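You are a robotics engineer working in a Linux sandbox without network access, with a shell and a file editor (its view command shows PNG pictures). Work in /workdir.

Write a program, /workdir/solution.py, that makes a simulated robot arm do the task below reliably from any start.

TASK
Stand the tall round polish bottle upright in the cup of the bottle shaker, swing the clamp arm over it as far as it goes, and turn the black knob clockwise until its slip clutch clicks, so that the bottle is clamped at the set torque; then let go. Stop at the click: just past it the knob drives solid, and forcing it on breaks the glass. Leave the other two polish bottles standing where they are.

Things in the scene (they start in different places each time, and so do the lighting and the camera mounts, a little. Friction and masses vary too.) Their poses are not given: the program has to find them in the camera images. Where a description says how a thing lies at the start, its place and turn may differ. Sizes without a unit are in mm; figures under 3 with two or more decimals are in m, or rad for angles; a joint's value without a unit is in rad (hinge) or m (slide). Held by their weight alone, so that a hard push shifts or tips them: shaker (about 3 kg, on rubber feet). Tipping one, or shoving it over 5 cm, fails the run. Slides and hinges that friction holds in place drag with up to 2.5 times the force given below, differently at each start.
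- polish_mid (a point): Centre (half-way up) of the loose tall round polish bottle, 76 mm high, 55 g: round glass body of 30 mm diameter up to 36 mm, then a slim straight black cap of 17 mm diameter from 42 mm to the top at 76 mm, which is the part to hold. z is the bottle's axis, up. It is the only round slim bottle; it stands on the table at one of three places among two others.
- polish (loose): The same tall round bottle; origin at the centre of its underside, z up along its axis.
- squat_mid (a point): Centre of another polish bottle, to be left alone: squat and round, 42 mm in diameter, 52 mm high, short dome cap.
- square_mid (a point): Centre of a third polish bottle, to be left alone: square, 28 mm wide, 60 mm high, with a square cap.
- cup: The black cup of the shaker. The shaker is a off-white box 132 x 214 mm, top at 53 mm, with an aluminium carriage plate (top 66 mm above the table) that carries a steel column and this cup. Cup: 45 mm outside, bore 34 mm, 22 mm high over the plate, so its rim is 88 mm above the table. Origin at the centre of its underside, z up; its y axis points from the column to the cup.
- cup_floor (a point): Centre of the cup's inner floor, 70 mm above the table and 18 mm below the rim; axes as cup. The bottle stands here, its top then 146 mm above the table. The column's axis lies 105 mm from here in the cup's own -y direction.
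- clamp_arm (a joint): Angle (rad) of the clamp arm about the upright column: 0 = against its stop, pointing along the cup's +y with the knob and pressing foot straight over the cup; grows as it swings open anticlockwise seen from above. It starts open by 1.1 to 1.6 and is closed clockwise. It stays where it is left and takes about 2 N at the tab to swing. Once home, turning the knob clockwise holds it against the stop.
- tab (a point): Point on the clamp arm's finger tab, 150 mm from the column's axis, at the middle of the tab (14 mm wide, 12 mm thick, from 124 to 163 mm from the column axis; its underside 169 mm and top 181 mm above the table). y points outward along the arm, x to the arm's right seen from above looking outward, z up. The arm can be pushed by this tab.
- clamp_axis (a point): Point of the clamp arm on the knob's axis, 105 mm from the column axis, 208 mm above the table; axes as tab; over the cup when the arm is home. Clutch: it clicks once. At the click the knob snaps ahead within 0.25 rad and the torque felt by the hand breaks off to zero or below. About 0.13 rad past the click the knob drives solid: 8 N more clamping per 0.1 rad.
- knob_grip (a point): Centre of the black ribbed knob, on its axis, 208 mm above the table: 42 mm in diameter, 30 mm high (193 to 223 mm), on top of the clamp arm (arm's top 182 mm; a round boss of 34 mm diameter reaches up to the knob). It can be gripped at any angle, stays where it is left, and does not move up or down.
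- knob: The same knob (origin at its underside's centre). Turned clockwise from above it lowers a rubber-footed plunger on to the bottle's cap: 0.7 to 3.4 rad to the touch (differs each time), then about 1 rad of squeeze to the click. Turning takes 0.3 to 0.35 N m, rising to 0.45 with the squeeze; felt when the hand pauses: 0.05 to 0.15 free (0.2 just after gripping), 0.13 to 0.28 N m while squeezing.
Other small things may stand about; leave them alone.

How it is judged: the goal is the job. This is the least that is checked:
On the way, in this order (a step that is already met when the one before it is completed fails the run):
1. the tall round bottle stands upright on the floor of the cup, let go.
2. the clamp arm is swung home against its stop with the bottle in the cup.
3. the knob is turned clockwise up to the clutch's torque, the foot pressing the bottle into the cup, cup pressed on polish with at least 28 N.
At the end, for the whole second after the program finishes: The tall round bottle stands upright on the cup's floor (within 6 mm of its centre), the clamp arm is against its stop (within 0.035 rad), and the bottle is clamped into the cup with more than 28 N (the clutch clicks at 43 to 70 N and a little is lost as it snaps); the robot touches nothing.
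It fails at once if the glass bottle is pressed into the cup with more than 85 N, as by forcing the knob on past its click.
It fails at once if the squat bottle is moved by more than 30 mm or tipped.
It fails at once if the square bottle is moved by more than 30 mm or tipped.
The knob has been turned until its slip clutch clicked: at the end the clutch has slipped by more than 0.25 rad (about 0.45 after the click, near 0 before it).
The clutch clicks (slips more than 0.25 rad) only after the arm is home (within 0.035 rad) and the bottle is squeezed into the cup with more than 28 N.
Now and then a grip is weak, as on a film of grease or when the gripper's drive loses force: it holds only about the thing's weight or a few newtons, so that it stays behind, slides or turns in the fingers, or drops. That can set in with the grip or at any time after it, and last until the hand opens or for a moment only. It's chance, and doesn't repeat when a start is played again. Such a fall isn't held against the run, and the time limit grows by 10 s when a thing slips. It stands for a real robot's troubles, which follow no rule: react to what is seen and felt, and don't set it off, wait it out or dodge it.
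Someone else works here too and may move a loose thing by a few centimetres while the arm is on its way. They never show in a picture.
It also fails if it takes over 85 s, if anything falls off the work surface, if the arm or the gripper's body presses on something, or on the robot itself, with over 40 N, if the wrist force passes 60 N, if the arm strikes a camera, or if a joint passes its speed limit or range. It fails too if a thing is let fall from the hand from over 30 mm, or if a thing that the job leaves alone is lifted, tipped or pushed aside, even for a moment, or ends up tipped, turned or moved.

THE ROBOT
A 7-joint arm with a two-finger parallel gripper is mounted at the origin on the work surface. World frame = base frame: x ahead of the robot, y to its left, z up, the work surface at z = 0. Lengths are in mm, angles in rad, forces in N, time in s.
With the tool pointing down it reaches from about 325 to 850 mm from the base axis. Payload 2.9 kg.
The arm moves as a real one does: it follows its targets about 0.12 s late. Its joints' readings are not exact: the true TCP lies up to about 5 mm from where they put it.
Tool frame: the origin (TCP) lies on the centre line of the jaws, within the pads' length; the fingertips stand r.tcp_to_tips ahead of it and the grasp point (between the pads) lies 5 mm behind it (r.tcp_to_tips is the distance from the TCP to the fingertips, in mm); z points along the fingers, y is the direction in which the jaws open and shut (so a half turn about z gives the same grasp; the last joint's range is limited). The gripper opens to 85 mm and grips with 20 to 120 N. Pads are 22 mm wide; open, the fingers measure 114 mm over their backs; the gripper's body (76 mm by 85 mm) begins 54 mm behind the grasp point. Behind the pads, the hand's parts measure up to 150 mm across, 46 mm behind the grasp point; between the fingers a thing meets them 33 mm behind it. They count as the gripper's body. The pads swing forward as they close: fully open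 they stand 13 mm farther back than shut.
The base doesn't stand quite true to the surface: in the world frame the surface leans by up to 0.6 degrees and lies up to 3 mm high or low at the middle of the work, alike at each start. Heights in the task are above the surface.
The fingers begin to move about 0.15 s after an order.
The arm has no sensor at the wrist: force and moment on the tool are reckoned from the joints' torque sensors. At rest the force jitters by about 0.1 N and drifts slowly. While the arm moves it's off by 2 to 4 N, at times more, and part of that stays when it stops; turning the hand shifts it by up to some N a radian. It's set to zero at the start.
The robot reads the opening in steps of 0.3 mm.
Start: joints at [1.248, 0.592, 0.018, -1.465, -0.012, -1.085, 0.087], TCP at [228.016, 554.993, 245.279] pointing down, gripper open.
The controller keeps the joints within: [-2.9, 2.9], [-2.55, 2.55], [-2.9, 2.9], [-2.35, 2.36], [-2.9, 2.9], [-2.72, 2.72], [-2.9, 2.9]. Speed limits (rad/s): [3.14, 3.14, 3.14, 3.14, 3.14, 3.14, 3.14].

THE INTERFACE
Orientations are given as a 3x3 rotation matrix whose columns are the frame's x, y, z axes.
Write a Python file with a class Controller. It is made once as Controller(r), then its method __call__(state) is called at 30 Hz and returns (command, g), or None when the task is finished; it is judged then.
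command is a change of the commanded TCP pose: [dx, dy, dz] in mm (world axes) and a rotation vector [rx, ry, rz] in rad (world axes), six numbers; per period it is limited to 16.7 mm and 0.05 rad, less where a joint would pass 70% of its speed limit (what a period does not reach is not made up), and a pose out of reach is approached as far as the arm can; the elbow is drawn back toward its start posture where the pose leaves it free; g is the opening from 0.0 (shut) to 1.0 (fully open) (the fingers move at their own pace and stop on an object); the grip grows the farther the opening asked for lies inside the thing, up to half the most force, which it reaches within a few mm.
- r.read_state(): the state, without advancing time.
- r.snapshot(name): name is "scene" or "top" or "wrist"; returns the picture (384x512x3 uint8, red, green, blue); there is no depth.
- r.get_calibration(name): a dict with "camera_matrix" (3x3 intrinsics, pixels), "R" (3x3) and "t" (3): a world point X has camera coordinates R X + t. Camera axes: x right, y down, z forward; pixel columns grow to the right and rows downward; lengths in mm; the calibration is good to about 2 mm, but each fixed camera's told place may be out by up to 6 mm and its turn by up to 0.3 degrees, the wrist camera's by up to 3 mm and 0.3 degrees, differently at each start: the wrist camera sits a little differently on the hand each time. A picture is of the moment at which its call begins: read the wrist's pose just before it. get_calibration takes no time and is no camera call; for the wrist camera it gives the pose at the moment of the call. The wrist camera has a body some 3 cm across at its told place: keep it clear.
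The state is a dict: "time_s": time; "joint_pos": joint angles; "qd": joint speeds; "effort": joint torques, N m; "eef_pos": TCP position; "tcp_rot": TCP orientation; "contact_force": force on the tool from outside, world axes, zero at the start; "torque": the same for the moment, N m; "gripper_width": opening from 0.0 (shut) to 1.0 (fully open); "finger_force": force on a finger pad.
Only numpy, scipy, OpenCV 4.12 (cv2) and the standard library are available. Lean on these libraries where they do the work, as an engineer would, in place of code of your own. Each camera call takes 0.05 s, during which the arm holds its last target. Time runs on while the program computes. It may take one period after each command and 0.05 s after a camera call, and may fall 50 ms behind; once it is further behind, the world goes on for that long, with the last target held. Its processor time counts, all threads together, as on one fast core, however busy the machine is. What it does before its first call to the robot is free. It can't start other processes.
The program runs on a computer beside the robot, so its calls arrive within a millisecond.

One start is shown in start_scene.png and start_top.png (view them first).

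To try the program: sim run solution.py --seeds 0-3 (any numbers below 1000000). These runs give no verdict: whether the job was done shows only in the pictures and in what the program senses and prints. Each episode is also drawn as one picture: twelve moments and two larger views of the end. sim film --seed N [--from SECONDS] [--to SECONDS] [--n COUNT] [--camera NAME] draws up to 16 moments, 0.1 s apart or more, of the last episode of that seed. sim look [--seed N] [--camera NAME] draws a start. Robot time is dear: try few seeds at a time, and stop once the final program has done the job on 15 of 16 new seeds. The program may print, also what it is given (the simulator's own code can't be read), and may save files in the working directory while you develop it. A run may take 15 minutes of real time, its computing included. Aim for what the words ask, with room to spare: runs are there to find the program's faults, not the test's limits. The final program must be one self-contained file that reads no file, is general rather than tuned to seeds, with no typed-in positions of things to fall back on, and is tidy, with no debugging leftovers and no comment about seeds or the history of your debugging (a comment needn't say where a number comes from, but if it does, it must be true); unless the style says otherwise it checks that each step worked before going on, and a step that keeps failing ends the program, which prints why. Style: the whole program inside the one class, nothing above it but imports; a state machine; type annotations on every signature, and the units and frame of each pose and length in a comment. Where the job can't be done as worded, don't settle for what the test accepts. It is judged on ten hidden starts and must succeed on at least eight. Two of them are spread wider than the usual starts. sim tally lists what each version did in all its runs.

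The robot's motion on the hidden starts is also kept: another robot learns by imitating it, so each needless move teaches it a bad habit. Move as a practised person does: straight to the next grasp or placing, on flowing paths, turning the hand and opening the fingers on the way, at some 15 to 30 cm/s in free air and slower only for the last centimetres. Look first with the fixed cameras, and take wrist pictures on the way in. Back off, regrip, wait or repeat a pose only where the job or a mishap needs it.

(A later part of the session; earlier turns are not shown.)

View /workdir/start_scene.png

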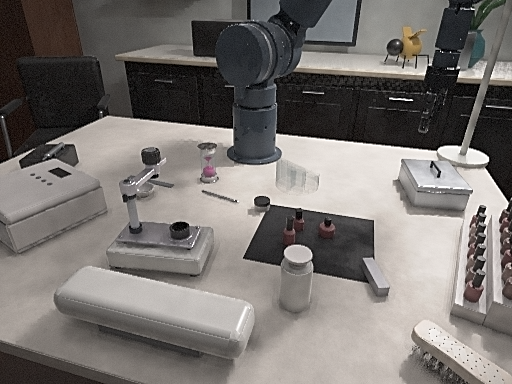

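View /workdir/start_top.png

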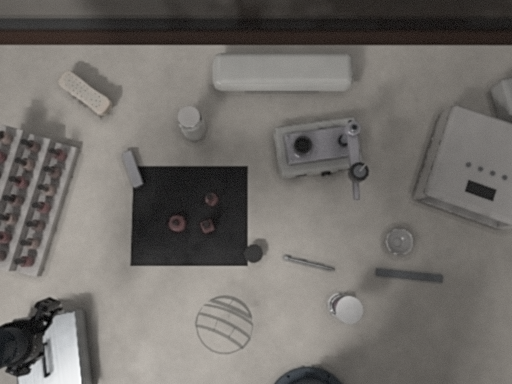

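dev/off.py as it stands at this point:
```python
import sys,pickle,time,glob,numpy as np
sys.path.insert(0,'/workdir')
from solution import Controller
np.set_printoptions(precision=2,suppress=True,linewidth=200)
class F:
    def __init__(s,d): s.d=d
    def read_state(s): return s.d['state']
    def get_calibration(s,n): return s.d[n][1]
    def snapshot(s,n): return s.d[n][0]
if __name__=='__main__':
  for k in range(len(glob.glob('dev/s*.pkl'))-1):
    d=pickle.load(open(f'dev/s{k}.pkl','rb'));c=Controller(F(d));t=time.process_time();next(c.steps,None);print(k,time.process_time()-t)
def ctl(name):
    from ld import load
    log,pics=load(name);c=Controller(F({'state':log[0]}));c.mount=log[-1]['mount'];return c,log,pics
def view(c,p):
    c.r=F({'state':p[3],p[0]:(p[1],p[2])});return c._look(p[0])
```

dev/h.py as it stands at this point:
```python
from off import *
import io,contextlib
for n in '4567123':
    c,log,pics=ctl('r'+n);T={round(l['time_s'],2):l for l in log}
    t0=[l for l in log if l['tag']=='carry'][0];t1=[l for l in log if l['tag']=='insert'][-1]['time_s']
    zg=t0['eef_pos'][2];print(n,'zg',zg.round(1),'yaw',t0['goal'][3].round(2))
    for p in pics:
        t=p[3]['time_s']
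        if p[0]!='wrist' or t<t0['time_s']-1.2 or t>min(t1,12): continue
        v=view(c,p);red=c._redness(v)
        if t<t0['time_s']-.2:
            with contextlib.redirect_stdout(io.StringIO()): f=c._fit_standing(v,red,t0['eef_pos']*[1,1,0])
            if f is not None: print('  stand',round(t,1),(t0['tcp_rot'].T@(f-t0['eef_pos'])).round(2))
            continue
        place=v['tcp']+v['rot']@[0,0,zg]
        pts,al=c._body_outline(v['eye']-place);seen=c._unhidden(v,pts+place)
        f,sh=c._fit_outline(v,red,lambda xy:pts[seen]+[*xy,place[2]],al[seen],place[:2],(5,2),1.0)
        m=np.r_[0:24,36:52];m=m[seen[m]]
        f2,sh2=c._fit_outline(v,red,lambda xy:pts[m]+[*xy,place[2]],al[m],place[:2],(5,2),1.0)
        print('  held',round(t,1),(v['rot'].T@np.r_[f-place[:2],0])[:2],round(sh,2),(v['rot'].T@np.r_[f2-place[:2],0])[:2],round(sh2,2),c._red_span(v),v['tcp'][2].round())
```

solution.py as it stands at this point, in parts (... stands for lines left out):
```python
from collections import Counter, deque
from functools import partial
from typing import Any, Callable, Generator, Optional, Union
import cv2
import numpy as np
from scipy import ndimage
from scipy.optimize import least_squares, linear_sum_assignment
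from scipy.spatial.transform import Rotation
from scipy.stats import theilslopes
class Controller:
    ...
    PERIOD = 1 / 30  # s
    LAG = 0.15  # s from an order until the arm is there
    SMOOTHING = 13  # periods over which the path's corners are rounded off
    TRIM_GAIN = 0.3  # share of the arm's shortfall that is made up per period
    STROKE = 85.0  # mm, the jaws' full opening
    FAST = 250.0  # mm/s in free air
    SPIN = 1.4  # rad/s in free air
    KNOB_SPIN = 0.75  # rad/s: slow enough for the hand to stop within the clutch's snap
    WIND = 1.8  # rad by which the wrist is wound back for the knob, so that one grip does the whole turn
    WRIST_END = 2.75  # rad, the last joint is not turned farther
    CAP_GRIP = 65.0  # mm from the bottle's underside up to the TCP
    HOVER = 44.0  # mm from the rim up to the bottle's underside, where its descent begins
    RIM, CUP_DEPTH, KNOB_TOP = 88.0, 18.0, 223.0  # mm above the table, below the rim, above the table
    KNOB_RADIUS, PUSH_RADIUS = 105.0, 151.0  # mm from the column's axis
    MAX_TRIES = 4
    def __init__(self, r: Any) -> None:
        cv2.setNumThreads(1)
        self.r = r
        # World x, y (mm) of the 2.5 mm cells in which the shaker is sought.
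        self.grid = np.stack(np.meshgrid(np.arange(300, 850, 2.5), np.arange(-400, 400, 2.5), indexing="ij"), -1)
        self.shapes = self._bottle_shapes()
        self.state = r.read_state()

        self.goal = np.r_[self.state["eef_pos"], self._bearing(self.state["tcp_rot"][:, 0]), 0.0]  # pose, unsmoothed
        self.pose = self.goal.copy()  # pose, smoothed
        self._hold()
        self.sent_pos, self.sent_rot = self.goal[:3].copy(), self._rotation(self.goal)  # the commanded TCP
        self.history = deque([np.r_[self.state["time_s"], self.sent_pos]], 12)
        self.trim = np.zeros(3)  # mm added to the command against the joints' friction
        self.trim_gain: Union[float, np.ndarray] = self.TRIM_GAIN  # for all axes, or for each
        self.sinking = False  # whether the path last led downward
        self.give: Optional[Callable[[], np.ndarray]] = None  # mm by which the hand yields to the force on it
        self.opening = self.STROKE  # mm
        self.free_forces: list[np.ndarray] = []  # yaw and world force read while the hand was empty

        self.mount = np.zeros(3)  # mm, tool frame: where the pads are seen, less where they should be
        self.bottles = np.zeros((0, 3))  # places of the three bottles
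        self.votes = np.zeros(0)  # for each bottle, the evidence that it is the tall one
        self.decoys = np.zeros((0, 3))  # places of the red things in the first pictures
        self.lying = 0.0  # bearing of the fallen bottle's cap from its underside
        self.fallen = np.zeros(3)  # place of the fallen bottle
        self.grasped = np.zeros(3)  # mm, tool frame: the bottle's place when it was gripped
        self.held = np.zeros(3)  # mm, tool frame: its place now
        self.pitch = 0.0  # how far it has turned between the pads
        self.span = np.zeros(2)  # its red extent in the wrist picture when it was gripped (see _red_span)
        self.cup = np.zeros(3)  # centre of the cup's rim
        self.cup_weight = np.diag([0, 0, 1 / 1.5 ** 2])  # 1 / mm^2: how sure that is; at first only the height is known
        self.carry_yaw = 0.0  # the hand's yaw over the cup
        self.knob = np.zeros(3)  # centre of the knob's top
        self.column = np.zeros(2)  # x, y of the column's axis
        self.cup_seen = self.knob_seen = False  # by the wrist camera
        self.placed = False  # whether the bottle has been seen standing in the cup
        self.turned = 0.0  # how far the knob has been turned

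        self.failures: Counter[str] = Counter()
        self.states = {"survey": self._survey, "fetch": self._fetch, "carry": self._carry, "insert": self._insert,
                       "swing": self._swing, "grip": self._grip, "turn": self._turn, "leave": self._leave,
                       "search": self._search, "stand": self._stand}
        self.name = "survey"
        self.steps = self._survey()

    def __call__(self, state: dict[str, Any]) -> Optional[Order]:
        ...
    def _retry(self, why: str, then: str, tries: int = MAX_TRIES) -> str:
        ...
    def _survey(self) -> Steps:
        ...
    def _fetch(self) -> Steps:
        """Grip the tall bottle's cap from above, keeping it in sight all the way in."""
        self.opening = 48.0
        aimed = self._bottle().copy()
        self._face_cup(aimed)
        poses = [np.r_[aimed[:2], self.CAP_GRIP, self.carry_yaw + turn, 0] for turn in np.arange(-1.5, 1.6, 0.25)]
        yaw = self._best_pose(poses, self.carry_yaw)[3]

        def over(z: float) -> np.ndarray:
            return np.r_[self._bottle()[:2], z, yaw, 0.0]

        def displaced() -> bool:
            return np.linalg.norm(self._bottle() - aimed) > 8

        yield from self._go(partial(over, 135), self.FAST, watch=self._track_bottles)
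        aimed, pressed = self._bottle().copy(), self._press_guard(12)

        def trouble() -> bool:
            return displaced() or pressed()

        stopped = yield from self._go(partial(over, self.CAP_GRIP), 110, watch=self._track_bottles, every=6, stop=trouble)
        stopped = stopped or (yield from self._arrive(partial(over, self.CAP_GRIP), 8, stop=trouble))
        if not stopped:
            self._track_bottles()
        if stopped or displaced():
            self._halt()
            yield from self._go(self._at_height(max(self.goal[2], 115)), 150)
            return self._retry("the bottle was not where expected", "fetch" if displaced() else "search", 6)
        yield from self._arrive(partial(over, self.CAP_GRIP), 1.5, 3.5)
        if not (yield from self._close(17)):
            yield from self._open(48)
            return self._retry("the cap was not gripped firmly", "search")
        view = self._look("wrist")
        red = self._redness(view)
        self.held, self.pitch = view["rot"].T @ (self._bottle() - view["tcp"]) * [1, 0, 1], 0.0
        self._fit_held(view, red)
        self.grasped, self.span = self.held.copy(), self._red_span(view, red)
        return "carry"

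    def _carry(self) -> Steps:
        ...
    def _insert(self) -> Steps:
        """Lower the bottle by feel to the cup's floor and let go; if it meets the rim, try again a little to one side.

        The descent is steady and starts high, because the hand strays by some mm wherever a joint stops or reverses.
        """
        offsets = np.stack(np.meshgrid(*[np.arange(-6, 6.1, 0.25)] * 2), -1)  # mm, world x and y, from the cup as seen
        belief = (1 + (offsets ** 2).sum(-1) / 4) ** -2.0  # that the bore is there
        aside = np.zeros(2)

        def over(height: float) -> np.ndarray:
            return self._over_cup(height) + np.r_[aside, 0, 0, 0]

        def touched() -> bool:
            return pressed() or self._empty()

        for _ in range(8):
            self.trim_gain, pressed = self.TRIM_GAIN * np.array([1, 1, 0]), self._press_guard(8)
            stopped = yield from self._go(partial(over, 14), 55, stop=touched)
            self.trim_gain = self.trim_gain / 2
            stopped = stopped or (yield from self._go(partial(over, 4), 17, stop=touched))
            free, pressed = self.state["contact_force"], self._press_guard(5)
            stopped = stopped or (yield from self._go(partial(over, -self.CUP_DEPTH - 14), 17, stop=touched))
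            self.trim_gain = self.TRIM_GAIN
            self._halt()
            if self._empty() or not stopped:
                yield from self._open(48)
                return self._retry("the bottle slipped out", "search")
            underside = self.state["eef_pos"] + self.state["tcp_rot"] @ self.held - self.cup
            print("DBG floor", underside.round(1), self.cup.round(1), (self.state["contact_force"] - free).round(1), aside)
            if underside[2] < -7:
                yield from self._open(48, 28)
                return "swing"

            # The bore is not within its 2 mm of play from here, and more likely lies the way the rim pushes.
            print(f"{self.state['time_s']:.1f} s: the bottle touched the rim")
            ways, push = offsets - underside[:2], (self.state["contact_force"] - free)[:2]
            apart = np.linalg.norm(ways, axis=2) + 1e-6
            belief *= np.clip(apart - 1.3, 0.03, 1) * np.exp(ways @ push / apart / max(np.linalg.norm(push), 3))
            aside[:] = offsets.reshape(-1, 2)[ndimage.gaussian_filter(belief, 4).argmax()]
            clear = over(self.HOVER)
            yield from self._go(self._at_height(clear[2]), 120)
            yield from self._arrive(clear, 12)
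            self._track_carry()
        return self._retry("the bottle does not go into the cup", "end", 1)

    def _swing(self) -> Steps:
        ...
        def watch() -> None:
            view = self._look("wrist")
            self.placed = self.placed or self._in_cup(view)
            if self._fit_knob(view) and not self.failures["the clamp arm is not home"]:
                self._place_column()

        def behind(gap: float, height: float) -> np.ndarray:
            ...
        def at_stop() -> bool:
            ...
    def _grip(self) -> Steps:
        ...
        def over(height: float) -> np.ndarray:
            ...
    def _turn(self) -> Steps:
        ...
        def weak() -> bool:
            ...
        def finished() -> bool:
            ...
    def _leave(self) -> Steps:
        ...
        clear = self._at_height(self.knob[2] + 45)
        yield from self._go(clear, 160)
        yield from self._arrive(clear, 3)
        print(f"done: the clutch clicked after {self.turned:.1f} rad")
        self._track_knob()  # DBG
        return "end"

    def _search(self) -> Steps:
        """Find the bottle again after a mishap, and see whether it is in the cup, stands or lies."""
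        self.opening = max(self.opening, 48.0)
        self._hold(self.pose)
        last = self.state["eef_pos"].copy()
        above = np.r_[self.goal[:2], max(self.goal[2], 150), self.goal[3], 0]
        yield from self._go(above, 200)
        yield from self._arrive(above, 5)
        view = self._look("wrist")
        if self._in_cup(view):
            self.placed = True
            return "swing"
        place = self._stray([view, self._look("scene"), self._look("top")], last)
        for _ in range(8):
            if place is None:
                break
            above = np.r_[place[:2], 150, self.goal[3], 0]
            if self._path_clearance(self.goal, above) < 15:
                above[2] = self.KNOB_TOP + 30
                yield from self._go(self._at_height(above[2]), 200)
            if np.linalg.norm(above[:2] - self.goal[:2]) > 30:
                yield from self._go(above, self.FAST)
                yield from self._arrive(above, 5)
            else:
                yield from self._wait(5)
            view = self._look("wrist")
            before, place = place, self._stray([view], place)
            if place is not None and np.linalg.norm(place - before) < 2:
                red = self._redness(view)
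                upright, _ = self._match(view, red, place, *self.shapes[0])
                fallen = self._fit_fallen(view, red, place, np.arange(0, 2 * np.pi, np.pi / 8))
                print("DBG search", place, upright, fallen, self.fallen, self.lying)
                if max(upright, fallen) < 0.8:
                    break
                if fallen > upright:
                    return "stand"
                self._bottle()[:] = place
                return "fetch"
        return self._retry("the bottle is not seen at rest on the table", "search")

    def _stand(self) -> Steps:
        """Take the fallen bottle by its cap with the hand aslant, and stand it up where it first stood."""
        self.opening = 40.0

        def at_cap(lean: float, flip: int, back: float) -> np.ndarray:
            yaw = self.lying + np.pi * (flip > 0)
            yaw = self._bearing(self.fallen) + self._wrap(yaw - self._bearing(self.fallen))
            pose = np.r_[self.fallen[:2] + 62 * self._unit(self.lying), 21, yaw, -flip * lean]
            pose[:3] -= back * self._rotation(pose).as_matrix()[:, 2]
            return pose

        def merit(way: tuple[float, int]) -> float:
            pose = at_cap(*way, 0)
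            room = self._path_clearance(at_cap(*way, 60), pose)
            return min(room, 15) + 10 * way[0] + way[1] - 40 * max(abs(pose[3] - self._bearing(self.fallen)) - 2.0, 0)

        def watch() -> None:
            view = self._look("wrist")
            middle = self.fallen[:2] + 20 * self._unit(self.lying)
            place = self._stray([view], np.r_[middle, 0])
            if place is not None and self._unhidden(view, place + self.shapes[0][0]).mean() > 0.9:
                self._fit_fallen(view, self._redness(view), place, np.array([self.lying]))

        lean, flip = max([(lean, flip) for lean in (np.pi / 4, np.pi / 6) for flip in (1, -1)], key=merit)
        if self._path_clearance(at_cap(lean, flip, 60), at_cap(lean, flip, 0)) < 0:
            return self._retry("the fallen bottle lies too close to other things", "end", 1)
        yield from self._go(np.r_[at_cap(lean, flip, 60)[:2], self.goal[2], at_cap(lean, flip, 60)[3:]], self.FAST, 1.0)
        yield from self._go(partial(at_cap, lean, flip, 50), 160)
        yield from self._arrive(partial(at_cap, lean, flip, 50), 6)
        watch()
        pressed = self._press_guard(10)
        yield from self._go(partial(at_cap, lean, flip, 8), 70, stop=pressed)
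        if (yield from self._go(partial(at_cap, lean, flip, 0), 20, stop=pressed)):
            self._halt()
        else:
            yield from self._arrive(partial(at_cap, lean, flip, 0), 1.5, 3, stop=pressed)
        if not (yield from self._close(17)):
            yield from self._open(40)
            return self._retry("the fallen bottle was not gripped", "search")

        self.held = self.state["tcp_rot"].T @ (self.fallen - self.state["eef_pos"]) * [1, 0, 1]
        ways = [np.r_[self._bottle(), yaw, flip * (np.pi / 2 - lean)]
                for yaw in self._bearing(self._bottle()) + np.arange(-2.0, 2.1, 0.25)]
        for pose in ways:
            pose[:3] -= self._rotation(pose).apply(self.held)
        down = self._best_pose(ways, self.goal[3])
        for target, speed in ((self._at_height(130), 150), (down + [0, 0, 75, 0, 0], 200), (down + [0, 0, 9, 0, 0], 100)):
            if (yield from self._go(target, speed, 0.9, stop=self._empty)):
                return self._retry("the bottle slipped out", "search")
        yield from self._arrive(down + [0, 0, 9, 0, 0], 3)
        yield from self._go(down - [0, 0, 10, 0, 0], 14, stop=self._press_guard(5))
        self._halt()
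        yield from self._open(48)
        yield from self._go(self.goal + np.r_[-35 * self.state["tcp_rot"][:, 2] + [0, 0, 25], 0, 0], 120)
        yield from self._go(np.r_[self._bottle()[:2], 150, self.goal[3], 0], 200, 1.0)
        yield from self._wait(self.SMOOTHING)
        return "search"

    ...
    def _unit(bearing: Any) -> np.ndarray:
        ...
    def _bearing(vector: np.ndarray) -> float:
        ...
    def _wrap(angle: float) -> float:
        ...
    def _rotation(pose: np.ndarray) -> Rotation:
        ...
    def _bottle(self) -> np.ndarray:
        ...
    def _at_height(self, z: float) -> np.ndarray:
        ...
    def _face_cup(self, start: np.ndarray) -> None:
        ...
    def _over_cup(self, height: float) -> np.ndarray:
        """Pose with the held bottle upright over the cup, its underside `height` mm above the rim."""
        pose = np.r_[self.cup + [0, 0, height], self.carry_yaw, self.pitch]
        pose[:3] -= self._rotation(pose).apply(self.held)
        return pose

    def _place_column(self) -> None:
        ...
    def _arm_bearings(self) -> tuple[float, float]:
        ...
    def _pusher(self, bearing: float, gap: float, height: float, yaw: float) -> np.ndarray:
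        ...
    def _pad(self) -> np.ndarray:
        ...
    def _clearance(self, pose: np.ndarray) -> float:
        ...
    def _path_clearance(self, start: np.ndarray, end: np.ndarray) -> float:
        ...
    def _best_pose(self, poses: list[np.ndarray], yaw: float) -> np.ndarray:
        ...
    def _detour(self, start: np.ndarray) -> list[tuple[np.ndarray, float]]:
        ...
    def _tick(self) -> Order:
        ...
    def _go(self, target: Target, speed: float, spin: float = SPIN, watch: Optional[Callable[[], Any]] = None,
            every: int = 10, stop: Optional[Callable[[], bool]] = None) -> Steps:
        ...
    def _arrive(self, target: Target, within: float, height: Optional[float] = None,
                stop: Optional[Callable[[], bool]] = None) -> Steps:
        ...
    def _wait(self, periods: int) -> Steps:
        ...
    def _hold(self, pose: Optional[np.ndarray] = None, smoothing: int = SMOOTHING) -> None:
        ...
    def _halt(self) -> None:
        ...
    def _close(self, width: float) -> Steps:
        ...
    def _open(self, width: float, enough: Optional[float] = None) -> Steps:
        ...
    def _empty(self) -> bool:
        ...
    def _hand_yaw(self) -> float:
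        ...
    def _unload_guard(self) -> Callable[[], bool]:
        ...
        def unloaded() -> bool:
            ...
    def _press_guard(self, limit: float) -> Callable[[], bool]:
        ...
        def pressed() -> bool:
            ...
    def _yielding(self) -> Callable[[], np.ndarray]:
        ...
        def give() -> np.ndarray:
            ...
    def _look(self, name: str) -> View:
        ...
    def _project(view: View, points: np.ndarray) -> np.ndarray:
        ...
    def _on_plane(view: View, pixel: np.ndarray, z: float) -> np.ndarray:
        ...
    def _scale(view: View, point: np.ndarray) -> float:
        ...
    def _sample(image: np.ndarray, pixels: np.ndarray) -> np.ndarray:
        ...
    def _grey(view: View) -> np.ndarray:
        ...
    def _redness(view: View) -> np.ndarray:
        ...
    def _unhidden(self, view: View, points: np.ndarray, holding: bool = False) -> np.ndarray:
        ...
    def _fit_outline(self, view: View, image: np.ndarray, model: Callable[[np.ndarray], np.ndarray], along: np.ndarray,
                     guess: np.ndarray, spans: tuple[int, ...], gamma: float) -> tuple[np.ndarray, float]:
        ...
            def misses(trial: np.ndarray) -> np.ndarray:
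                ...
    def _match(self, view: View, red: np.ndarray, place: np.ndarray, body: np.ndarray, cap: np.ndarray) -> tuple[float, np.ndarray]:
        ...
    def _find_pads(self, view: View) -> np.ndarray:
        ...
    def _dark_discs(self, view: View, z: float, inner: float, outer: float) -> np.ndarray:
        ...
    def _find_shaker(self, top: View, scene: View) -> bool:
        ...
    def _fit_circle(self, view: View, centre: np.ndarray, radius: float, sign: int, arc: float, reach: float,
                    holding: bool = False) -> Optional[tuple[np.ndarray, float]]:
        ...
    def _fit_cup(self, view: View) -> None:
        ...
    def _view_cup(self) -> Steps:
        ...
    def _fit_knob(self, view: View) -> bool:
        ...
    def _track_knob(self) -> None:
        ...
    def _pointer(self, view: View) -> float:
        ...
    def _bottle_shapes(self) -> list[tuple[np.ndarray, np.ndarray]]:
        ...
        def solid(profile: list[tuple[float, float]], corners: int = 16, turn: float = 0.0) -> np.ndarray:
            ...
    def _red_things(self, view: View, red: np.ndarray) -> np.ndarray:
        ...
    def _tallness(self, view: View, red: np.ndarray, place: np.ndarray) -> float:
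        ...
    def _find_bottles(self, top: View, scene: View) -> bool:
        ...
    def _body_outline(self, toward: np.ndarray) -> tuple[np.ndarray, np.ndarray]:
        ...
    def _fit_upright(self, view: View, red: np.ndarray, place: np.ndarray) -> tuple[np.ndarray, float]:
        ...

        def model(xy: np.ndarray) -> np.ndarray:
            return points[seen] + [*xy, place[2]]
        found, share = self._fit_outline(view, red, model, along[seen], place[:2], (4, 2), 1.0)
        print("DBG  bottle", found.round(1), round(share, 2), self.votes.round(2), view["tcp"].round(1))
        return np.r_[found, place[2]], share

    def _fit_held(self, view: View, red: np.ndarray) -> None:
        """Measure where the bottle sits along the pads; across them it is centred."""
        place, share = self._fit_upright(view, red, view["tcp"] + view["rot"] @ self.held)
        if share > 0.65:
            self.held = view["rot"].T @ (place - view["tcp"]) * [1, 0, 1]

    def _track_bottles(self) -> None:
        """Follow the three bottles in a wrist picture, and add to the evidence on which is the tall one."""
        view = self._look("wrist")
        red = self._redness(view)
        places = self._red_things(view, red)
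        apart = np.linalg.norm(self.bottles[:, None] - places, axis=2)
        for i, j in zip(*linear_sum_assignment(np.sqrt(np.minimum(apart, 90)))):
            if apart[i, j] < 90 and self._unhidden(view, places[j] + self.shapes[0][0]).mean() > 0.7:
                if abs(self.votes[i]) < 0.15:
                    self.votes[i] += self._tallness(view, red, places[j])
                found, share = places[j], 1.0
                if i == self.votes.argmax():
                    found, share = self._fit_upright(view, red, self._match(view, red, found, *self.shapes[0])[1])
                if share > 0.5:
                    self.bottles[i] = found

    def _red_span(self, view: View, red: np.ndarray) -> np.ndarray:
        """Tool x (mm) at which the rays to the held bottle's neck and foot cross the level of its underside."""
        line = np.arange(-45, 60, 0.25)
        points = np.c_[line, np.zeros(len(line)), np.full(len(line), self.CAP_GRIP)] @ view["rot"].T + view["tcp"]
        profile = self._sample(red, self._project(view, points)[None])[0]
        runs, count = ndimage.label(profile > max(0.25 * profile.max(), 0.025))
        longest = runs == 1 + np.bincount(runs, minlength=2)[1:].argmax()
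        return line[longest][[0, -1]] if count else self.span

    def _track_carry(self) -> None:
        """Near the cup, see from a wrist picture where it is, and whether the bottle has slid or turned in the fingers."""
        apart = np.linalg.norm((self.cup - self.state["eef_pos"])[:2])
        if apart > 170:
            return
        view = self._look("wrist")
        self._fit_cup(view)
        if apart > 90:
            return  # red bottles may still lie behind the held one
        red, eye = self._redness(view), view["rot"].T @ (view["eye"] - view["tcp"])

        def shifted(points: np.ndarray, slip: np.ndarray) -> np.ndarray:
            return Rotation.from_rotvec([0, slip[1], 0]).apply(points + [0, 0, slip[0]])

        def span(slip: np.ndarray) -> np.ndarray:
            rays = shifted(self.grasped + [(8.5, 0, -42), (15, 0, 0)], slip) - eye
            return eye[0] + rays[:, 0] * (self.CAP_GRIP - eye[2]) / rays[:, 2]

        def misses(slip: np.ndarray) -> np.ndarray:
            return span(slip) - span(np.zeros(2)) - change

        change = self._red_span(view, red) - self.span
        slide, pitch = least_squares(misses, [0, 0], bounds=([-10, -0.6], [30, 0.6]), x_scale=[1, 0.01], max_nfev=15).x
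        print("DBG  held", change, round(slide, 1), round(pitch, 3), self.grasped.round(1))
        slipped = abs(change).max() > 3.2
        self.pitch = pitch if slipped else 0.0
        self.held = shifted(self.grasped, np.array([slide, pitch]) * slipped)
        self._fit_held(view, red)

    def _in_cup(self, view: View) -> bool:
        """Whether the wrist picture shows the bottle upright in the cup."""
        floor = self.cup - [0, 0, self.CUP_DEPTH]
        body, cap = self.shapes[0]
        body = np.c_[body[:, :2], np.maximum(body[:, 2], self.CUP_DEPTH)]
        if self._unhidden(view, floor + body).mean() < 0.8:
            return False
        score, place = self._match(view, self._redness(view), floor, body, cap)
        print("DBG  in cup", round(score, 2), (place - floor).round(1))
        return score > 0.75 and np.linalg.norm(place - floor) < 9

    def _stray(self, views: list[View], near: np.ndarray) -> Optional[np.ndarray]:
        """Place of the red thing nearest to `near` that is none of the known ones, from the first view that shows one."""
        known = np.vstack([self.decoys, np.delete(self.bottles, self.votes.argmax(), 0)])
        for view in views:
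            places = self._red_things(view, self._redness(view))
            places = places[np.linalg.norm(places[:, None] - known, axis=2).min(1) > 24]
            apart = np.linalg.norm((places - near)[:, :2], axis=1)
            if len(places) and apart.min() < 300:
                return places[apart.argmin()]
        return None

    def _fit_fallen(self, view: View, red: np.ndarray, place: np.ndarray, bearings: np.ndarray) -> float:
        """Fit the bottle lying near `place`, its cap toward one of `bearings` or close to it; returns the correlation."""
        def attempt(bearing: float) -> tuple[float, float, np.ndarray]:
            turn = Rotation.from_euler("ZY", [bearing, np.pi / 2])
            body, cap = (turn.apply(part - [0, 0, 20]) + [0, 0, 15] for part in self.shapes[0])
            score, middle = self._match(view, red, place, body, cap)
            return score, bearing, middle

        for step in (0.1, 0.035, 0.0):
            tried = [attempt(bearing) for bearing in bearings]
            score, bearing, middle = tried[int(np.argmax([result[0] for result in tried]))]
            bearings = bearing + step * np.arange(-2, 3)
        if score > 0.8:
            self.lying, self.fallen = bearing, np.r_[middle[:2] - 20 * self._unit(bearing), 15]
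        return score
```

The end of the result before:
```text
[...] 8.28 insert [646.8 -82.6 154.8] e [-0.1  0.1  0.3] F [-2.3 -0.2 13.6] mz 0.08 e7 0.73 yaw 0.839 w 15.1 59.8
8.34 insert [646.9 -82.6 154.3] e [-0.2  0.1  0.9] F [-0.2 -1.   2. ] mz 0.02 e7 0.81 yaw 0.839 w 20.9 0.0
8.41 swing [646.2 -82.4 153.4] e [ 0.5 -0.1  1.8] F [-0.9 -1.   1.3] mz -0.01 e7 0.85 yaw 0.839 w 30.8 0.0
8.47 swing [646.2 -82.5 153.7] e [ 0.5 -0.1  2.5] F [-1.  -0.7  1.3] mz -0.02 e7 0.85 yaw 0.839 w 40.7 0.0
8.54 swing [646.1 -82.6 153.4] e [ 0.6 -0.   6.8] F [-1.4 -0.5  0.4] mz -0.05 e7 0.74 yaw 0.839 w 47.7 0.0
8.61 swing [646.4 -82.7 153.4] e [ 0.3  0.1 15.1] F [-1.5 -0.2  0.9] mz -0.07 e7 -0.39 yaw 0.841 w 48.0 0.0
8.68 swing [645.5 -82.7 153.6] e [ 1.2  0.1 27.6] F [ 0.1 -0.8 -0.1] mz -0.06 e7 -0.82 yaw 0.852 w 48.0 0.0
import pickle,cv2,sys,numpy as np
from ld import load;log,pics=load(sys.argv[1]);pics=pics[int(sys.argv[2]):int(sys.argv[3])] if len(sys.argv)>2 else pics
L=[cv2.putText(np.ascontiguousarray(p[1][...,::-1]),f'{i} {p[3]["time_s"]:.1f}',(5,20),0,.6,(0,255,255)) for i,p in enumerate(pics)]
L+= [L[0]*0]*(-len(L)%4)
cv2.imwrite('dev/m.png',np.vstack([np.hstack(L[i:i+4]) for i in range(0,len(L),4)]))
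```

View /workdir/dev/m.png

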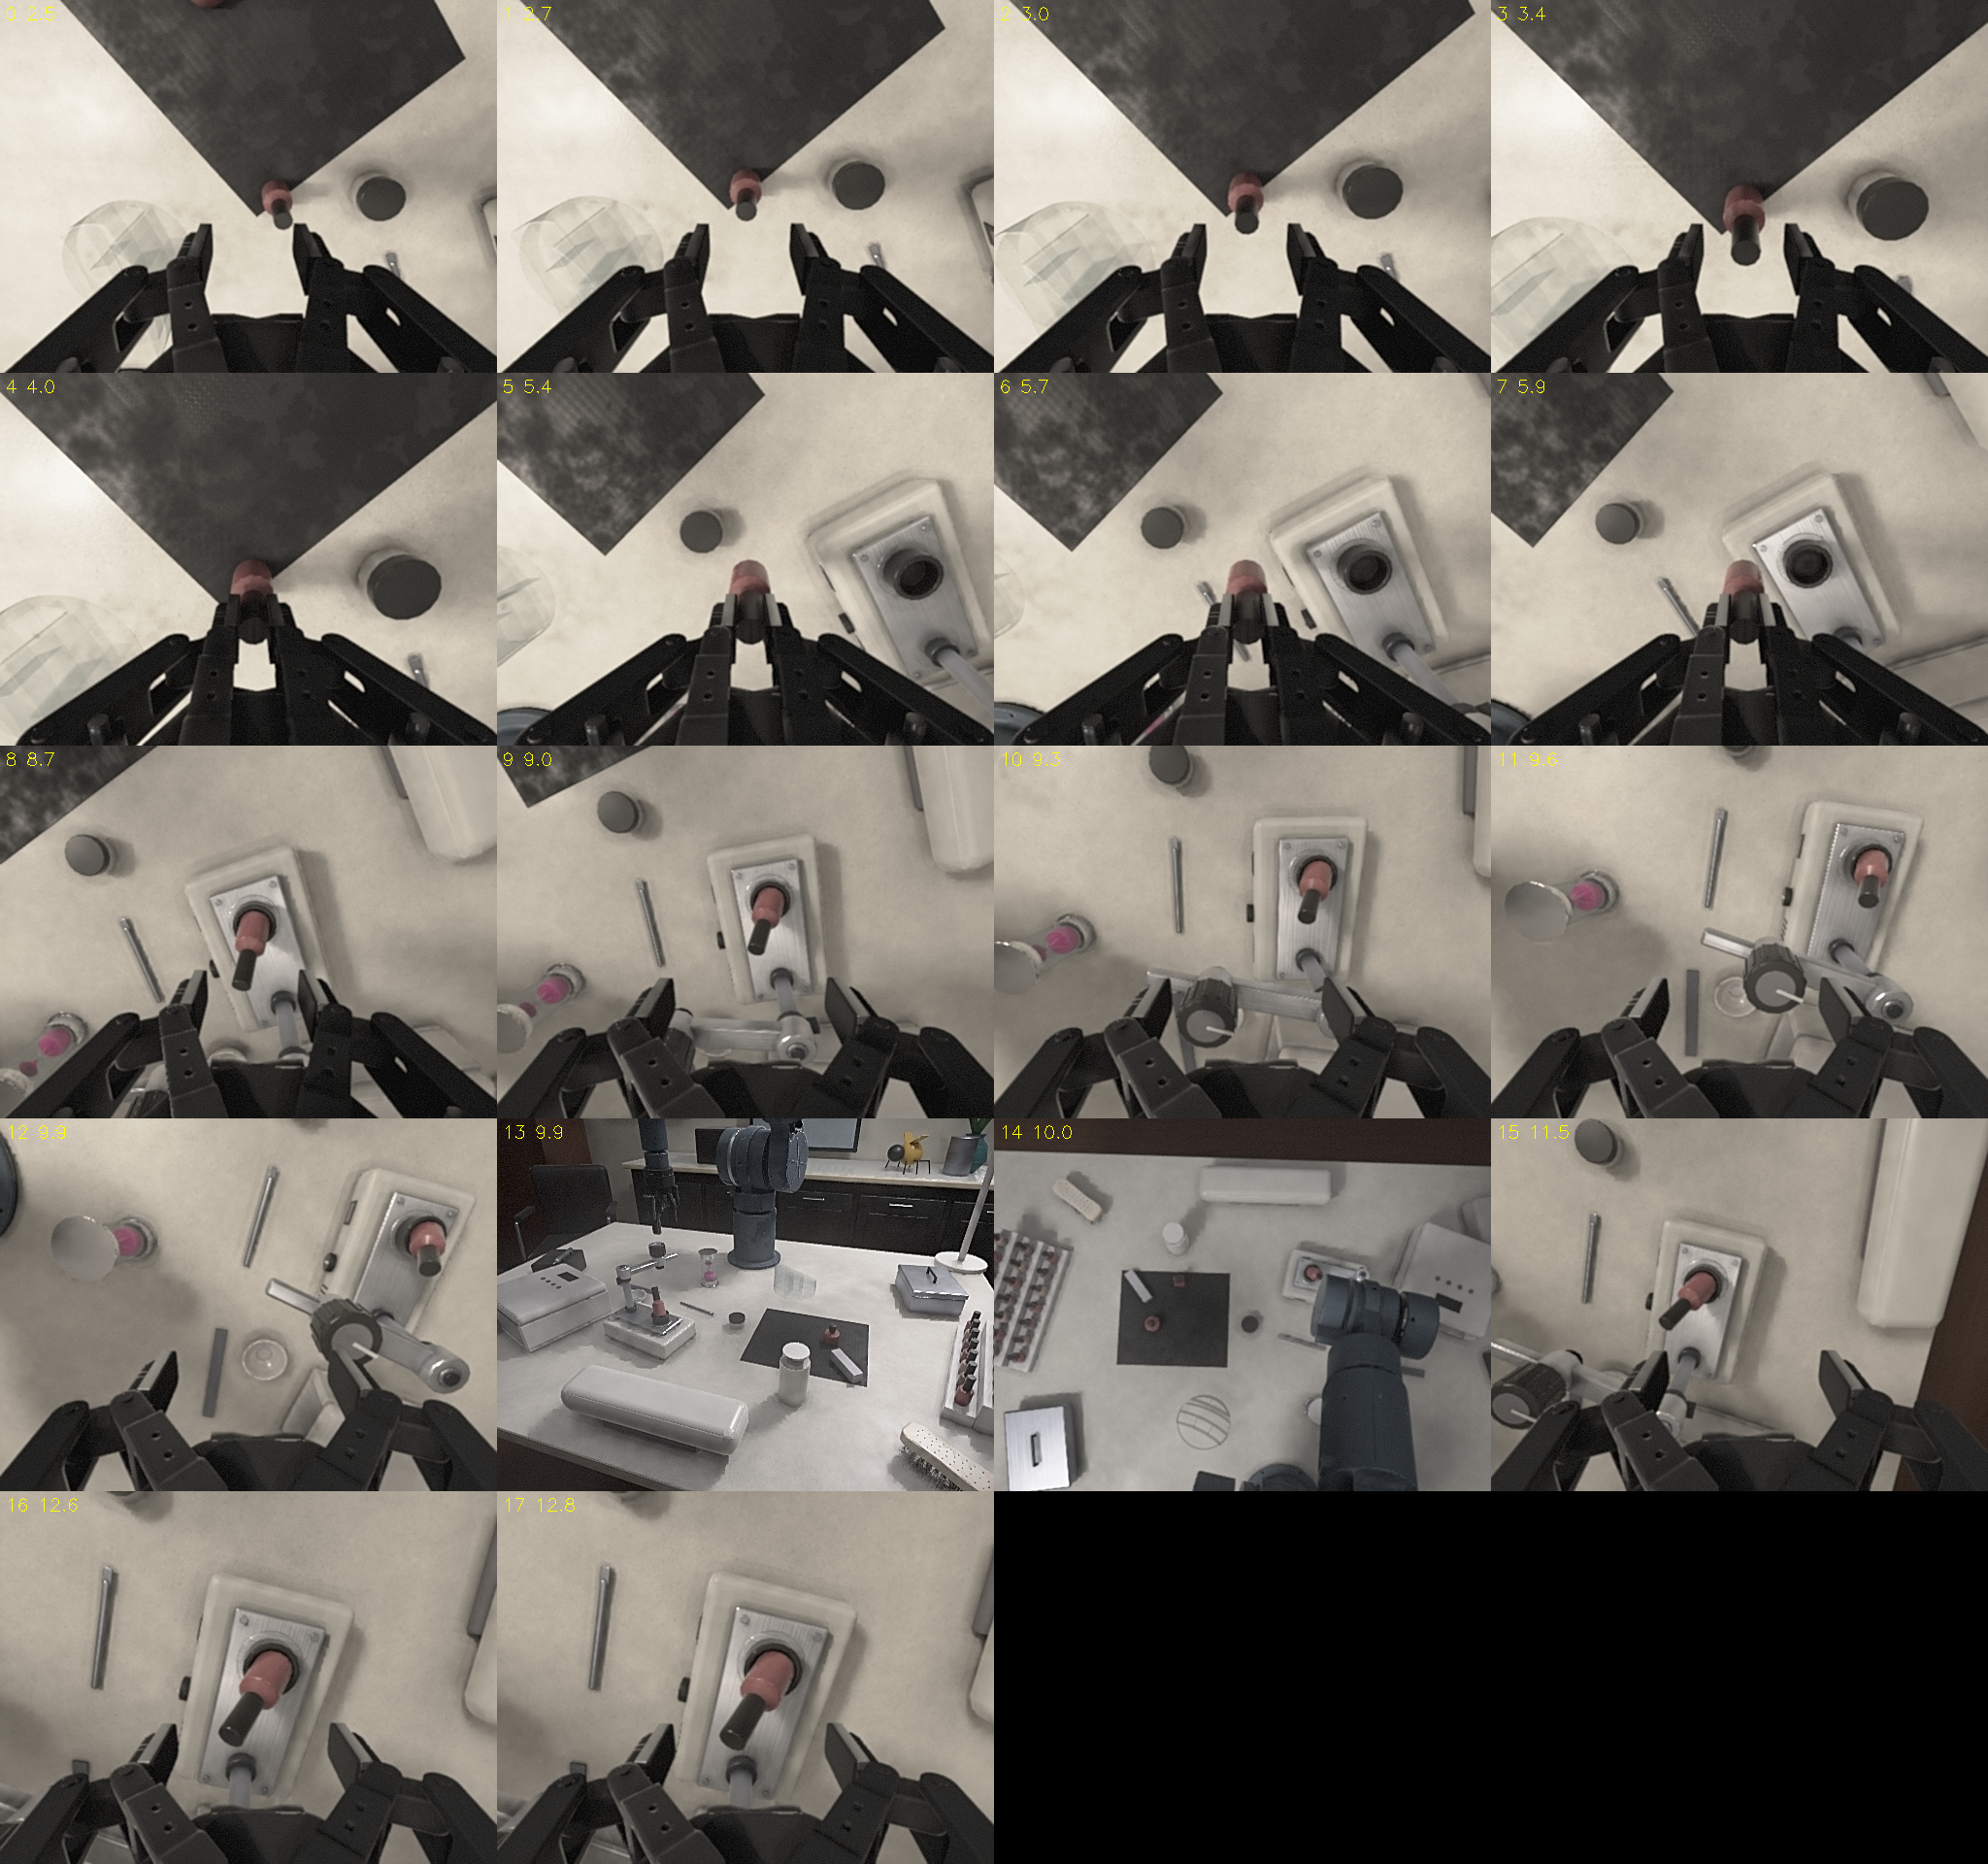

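```bash
cd /workdir && cat > dev/h.py <<'E'
from off import *
import io,contextlib
for n in '1 2 3 4 5 6 7 8 9 10 11'.split():
    c,log,pics=ctl('r'+n)
    t0=[l for l in log if l['tag']=='carry'][0];t1=[l for l in log if l['tag']=='insert'][-1]['time_s']
    zg=t0['eef_pos'][2];o=[]
    for p in pics:
        t=p[3]['time_s']
        if p[0]!='wrist' or t<t0['time_s']-.2 or t>min(t1,9): continue
        v=view(c,p);red=c._redness(v)
        place=v['tcp']+v['rot']@[0,0,zg]
        if not o: 
            with contextlib.redirect_stdout(io.StringIO()):
                place=c._fit_upright(v,red,place)[0];place=c._fit_upright(v,red,place)[0]
            h=v['rot'].T@(place-v['tcp'])
        place=v['tcp']+v['rot']@h
        pts,al=c._body_outline(v['eye']-place);seen=c._unhidden(v,pts+place)
        f,sh=c._fit_outline(v,red,lambda xy:pts[seen]+[*xy,place[2]],al[seen],place[:2],(6,3,2),1.0)
        f2,sh2=c._fit_outline(v,red,lambda xyz:pts[seen]+xyz,al[seen],place,(6,3,2),1.0)
        o.append(f"{(v['rot'].T@np.r_[f-place[:2],0])[0]:5.1f} {sh:.2f} z{place[2]-f2[2]:5.1f}")
    print(n.rjust(2),' | '.join(o))
E
python3 dev/h.py
```

```text
 1  -0.0 0.88 z  7.6 |   0.1 0.82 z  7.6 |   0.1 0.65 z 10.4 |   0.1 0.76 z  9.5 |   0.1 0.66 z 11.6 |  -0.1 0.63 z 11.2
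 2  -0.0 0.63 z 15.8 |  -0.1 0.90 z  6.8 |  -0.1 0.93 z  7.8 |  -0.2 0.95 z  7.6 |   0.1 0.54 z 15.1
 3   0.0 0.50 z 15.9 |   0.2 0.78 z 11.5 |   0.2 0.71 z 18.4 |   0.3 0.61 z 16.8 |  -0.1 0.39 z 23.2
 4  -0.0 0.90 z  5.0 |  -0.0 0.90 z  5.5 |   0.1 0.66 z 12.5 |   0.0 1.00 z  4.2 |  -0.2 0.90 z  7.2 |  -0.7 0.59 z  5.8
 5   0.0 0.59 z 15.3 |   0.2 0.61 z 15.2 |   0.2 0.66 z 15.2 |  -0.2 0.80 z 11.0 |   0.1 0.68 z 19.6
 6   0.0 0.78 z  9.8 |   0.0 0.85 z  6.4 |   0.1 0.73 z 12.4 |  -0.2 0.73 z 10.3 |  -0.2 0.59 z 18.3 |  -0.1 0.59 z 12.9
 7   0.0 0.58 z 11.5 |  -0.3 0.68 z 13.6 |  -0.2 0.45 z 17.9 |  -0.2 0.55 z 18.3 |   0.0 0.53 z 19.9
 8  -0.0 0.57 z 12.5 |   0.7 0.65 z 16.3 |   0.3 0.76 z 11.2 |   0.2 0.84 z 11.3 |   0.0 0.78 z 10.6 |   0.3 0.76 z 10.1
 9  -0.0 0.76 z 12.7 |   0.3 0.66 z  2.5 |   0.1 0.37 z 25.1 |  -0.1 0.61 z 14.1 |  -0.2 0.98 z  5.9 |   0.0 0.63 z 10.0
10  -0.0 0.56 z 18.8 |  -0.2 0.51 z 17.8 |  -0.1 0.61 z 16.2 |  -0.1 0.70 z 16.3
11   0.0 0.66 z 12.1 |  -0.1 0.68 z 11.6 |  -0.1 0.54 z 13.1 |   0.1 0.71 z 10.8
```

```bash
cd /workdir && python3 - <<'E'
s=open('solution.py').read()
def rep(a,b):
    global s
    assert s.count(a)==1,(s.count(a),a);s=s.replace(a,b)
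def cut(a,b,new):
    global s
    i=s.index(a);j=s.index(b,i);s=s[:i]+new+s[j:]
cut('    def _fit_held(','    def _track_bottles(','''    def _fit_held(self, view: View) -> np.ndarray:
        """Place (mm, tool frame) of the held bottle, taking its distance from the hand as known; the pads centre it in y."""
        red, place = self._redness(view), view["tcp"] + view["rot"] @ self.held
        place = self._fit_upright(view, red, self._match(view, red, place, *self.shapes[0])[1])[0]
        return view["rot"].T @ (place - view["tcp"]) * [1, 0, 1]

''')
cut('    def _red_span(','    def _in_cup(','''    def _track_carry(self) -> None:
        """Near the cup, see from a wrist picture where it is, and whether the bottle has slid or turned in the fingers."""
        apart = np.linalg.norm((self.cup - self.state["eef_pos"])[:2])
        if apart > 170:
            return
        view = self._look("wrist")
        self._fit_cup(view)
        if apart < 130:  # farther off, red bottles may lie behind the held one
            self.shifts.append(abs(self._fit_held(view)[0] - self.held[0]))
            print("DBG  held", round(self.shifts[-1], 1), self.held.round(1))

''')
cut('        view = self._look("wrist")\n        red = self._redness(view)\n        self.held, self.pitch','        return "carry"','''        view = self._look("wrist")
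        self.held = view["rot"].T @ (self._bottle() - view["tcp"])
        self.held = self._fit_held(view)
        self.shifts.extend([0.0, 0.0])
''')
cut('        self.grasped = np.zeros(3)','        self.cup = np.zeros(3)','''        self.held = np.zeros(3)  # mm, tool frame: the bottle's place when it was gripped
        self.shifts: deque[float] = deque(maxlen=2)  # mm by which it seemed to have moved, in the last two pictures
''')
rep('self.carry_yaw, self.pitch]','self.carry_yaw, 0.0]')
rep('''        for _ in range(8):
            self.trim_gain, pressed''','''        for _ in range(8):
            if min(self.shifts) > 1.5:
                return self._retry("the bottle has shifted in the fingers", "replace")
            self.trim_gain, pressed''')
rep('underside[2] < -7','underside[2] < -9')
rep('score > 0.75 and np.linalg.norm(place - floor)','score > 0.79 and np.linalg.norm(place - floor)')
rep('''"search": self._search, "stand": self._stand}''','''"replace": self._replace, "search": self._search, "right": self._right, "stand": self._stand}''')
cut('    def _search(','    def _stand(','''    def _replace(self) -> Steps:
        """Take the bottle back to where it stood, for a new grip."""
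        poses = [np.r_[self._bottle(), self.goal[3] + turn, 0] for turn in np.arange(-1.5, 1.6, 0.25)]
        for pose in poses:
            pose[:3] -= self._rotation(pose).apply(self.held)
        down = self._best_pose(poses, self.goal[3])
        yield from self._go(self._at_height(self.goal[2] + 15), 150, stop=self._empty)
        yield from self._go(np.r_[down[:2], self.goal[2], down[3:]], self.FAST, stop=self._empty)
        yield from self._set_down(down, 34)
        return "search"

    def _set_down(self, down: np.ndarray, margin: float) -> Steps:
        """Lower the bottle to pose `down`, the last `margin` mm by feel, and let go."""
        if not (yield from self._go(down + [0, 0, margin, 0, 0], 110, stop=self._empty)):
            yield from self._arrive(down + [0, 0, margin, 0, 0], 8, stop=self._empty)
            yield from self._go(down - [0, 0, 12, 0, 0], 17, stop=self._press_guard(5))
        self._halt()
        yield from self._open(48)

    def _search(self) -> Steps:
        """Find the bottle again after a mishap, and see whether it is in the cup, aslant in it, standing or lying."""
        self.opening = max(self.opening, 48.0)
        self._hold(self.pose)
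        last = self.state["eef_pos"].copy()
        above = np.r_[self.goal[:2], max(self.goal[2], 150), self.goal[3], 0]
        yield from self._go(above, 200)
        yield from self._arrive(above, 5)
        place = self._stray([self._look(name) for name in ("wrist", "scene", "top")], last)
        for _ in range(8):
            if place is None:
                break
            above = np.r_[place[:2], max(150, place[2] + 125), self.goal[3], 0]
            if self._path_clearance(self.goal, above) < 15:
                above[2] = self.KNOB_TOP + 30
                yield from self._go(self._at_height(above[2]), 200)
            if np.linalg.norm(above[:3] - self.goal[:3]) > 30:
                yield from self._go(above, self.FAST)
                yield from self._arrive(above, 5)
            else:
                yield from self._wait(5)
            view = self._look("wrist")
            before, place = place, self._stray([view], place)
            if place is None or np.linalg.norm(place - before) > 2:
                continue
            if place[2] > 0:
                self.placed, self.lying = self._in_cup(view), self._bearing(place - self.cup)
                print("DBG at cup", place - self.cup)
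                return "swing" if self.placed else self._retry("the bottle sticks aslant in the cup", "right")
            red = self._redness(view)
            upright, _ = self._match(view, red, place, *self.shapes[0])
            fallen = self._fit_fallen(view, red, place, np.arange(0, 2 * np.pi, np.pi / 8))
            print("DBG search", place, upright, fallen, self.fallen, self.lying)
            if max(upright, fallen) < 0.8:
                break
            if fallen > upright:
                return "stand"
            self._bottle()[:] = place
            return "fetch"
        return self._retry("the bottle is not seen at rest", "search")

    def _right(self) -> Steps:
        """Close the jaws loosely round the cap of the bottle that sticks aslant, so that it comes upright and slides in."""
        self.opening = self.STROKE
        yaw = self.carry_yaw + self._wrap(2 * (self.lying + np.pi / 2 - self.carry_yaw)) / 2
        around, above = (np.r_[self.cup + [0, 0, height], yaw, 0.0] for height in (52, 100))
        yield from self._go(np.r_[above[:2], self.goal[2], above[3:]], 150)
        yield from self._go(above, 150)
        yield from self._arrive(above, 4)
        pressed = self._press_guard(8)
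        if (yield from self._go(around, 50, stop=pressed)) or (yield from self._arrive(around, 4, stop=pressed)):
            self._halt()
        else:
            for self.opening in np.linspace(self.STROKE, 21, 30):
                yield self._tick()
            yield from self._wait(12)
            yield from self._open(48)
        yield from self._go(self._at_height(self.cup[2] + 140), 200)
        return "search"

''')
cut('        for target, speed in ((self._at_height(130), 150)','        yield from self._go(self.goal + np.r_[-35','''        for target, speed in ((self._at_height(130), 150), (down + [0, 0, 75, 0, 0], 200)):
            if (yield from self._go(target, speed, 0.9, stop=self._empty)):
                return self._retry("the bottle slipped out", "search")
        yield from self._set_down(down, 12)
''')
cut('    def _stray(','    def _fit_fallen(','''    def _stray(self, views: list[View], near: np.ndarray) -> Optional[np.ndarray]:
        """Place of the red thing nearest to `near` that is none of the known ones, from the first view that shows one.

        If it is seen against the cup's mouth, its middle there is returned instead.
        """
        known = np.vstack([self.decoys, np.delete(self.bottles, self.votes.argmax(), 0)])
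        for view in views:
            places = self._red_things(view, self._redness(view))
            for place in places:
                middle = self._on_plane(view, self._project(view, place + [0, 0, 22]), self.cup[2] + 14)
                if np.linalg.norm((middle - self.cup)[:2]) < 22:
                    return middle
            places = places[np.linalg.norm(places[:, None] - known, axis=2).min(1) > 24]
            apart = np.linalg.norm((places - near)[:, :2], axis=1)
            if len(places) and apart.min() < 300:
                return places[apart.argmin()]
        return None

''')
open('solution.py','w').write(s)
E
cat > dev/h.py <<'E'
from off import *
import io,contextlib
for n in '1 2 3 4 5 6 7 8 9 10 11'.split():
  for dz in (0,-6,-20):
    c,log,pics=ctl('r'+n)
    t0=[l for l in log if l['tag']=='carry'][0];t1=[l for l in log if l['tag']=='insert'][-1]['time_s']
    zg=t0['eef_pos'][2];o=[];c.held=np.r_[0,0,zg]
    for p in pics:
        t=p[3]['time_s']
        if p[0]!='wrist' or t<t0['time_s']-.2 or t>min(t1,14): continue
        v=view(c,p)
        with contextlib.redirect_stdout(io.StringIO()): h=c._fit_held(v)
        if not o: c.held=h+[0,0,dz];o.append(f'[{h[0]:.1f}]')
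        else: o.append(f"{h[0]-c.held[0]:5.1f}")
    print(n.rjust(2),dz,' '.join(o))
c,log,pics=ctl('r10');c.cup=np.array([607.2,-63.3,88.2]);c.bottles=np.zeros((3,3));c.votes=np.zeros(3)
for p in pics[-10:]:
    v=view(c,p);s=c._stray([v],c.cup);print(p[0],None if s is None else s-c.cup)
E
python3 dev/h.py
```

```text
 1 0 [0.9]   0.1   0.2   0.2   0.1  -0.1
 1 -6 [0.9]   2.1   2.1   2.1   2.0   2.0
 1 -20 [0.9]   7.0   6.5   6.6   6.6   6.2
 2 0 [2.1]  -0.1  -0.1  -0.2   0.0
 2 -6 [2.1]   1.9   2.0   1.7   2.1
 2 -20 [2.1]   6.7   6.8   6.1   6.8
 3 0 [0.9]   0.2   0.2   0.3   0.5
 3 -6 [0.9]   2.1   2.0   2.2   2.8
 3 -20 [0.9]   6.5   6.5   6.7   7.3
 4 0 [2.4]   0.0   0.1   0.0  -0.2  -0.7  -1.0  -1.0
 4 -6 [2.4]   1.7   2.0   1.7   1.5   2.0   0.7   0.2
 4 -20 [2.4]   6.1   6.2   6.0   5.7   6.6   6.7   6.2
 5 0 [1.7]   0.2   0.1  -0.3   0.0
 5 -6 [1.7]   1.9   1.8   1.6   1.9
 5 -20 [1.7]   6.5   6.2   6.1   6.2
 6 0 [1.0]   0.0   0.0  -0.2  -0.2  -0.1
 6 -6 [1.0]   2.0   1.9   1.7   1.7   1.7
 6 -20 [1.0]   6.4   6.7   6.6   6.2   6.3
 7 0 [-2.0]  -0.3  -0.2  -0.3   0.0
 7 -6 [-2.0]   1.8   1.8   1.7   2.0
 7 -20 [-2.0]   6.8   6.5   6.6   6.7
 8 0 [-3.3]   0.6   0.3   0.2   0.0   0.2
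 8 -6 [-3.3]   2.7   2.4   2.2   2.1   2.3
 8 -20 [-3.3]   7.7   7.5   7.2   6.8   7.1
 9 0 [1.1]   0.4   0.1   0.0  -0.1   0.1
 9 -6 [1.1]   2.4   2.1   2.0   1.8   1.8
 9 -20 [1.1]   6.8   6.1   6.4   6.1   6.0
10 0 [0.7]  -0.1  -0.1  -0.0
10 -6 [0.7]   1.8   1.8   1.9
10 -20 [0.7]   6.6   6.7   7.1
11 0 [1.1]  -0.1  -0.1   0.1
11 -6 [1.1]   1.9   1.9   2.0
11 -20 [1.1]   6.6   6.7   6.5
wrist [-2.73 -0.36 14.  ]
wrist [-3.05  0.06 14.  ]
wrist [-4.07  0.07 14.  ]
wrist [-5.39 -0.57 14.  ]
wrist [-6.22 -0.98 14.  ]
scene [-4.29  3.56 14.  ]
top [-7.76  0.09 14.  ]
wrist [-3.14  0.03 14.  ]
wrist [-3.98 -0.37 14.  ]
wrist [-4.04 -0.37 14.  ]
```

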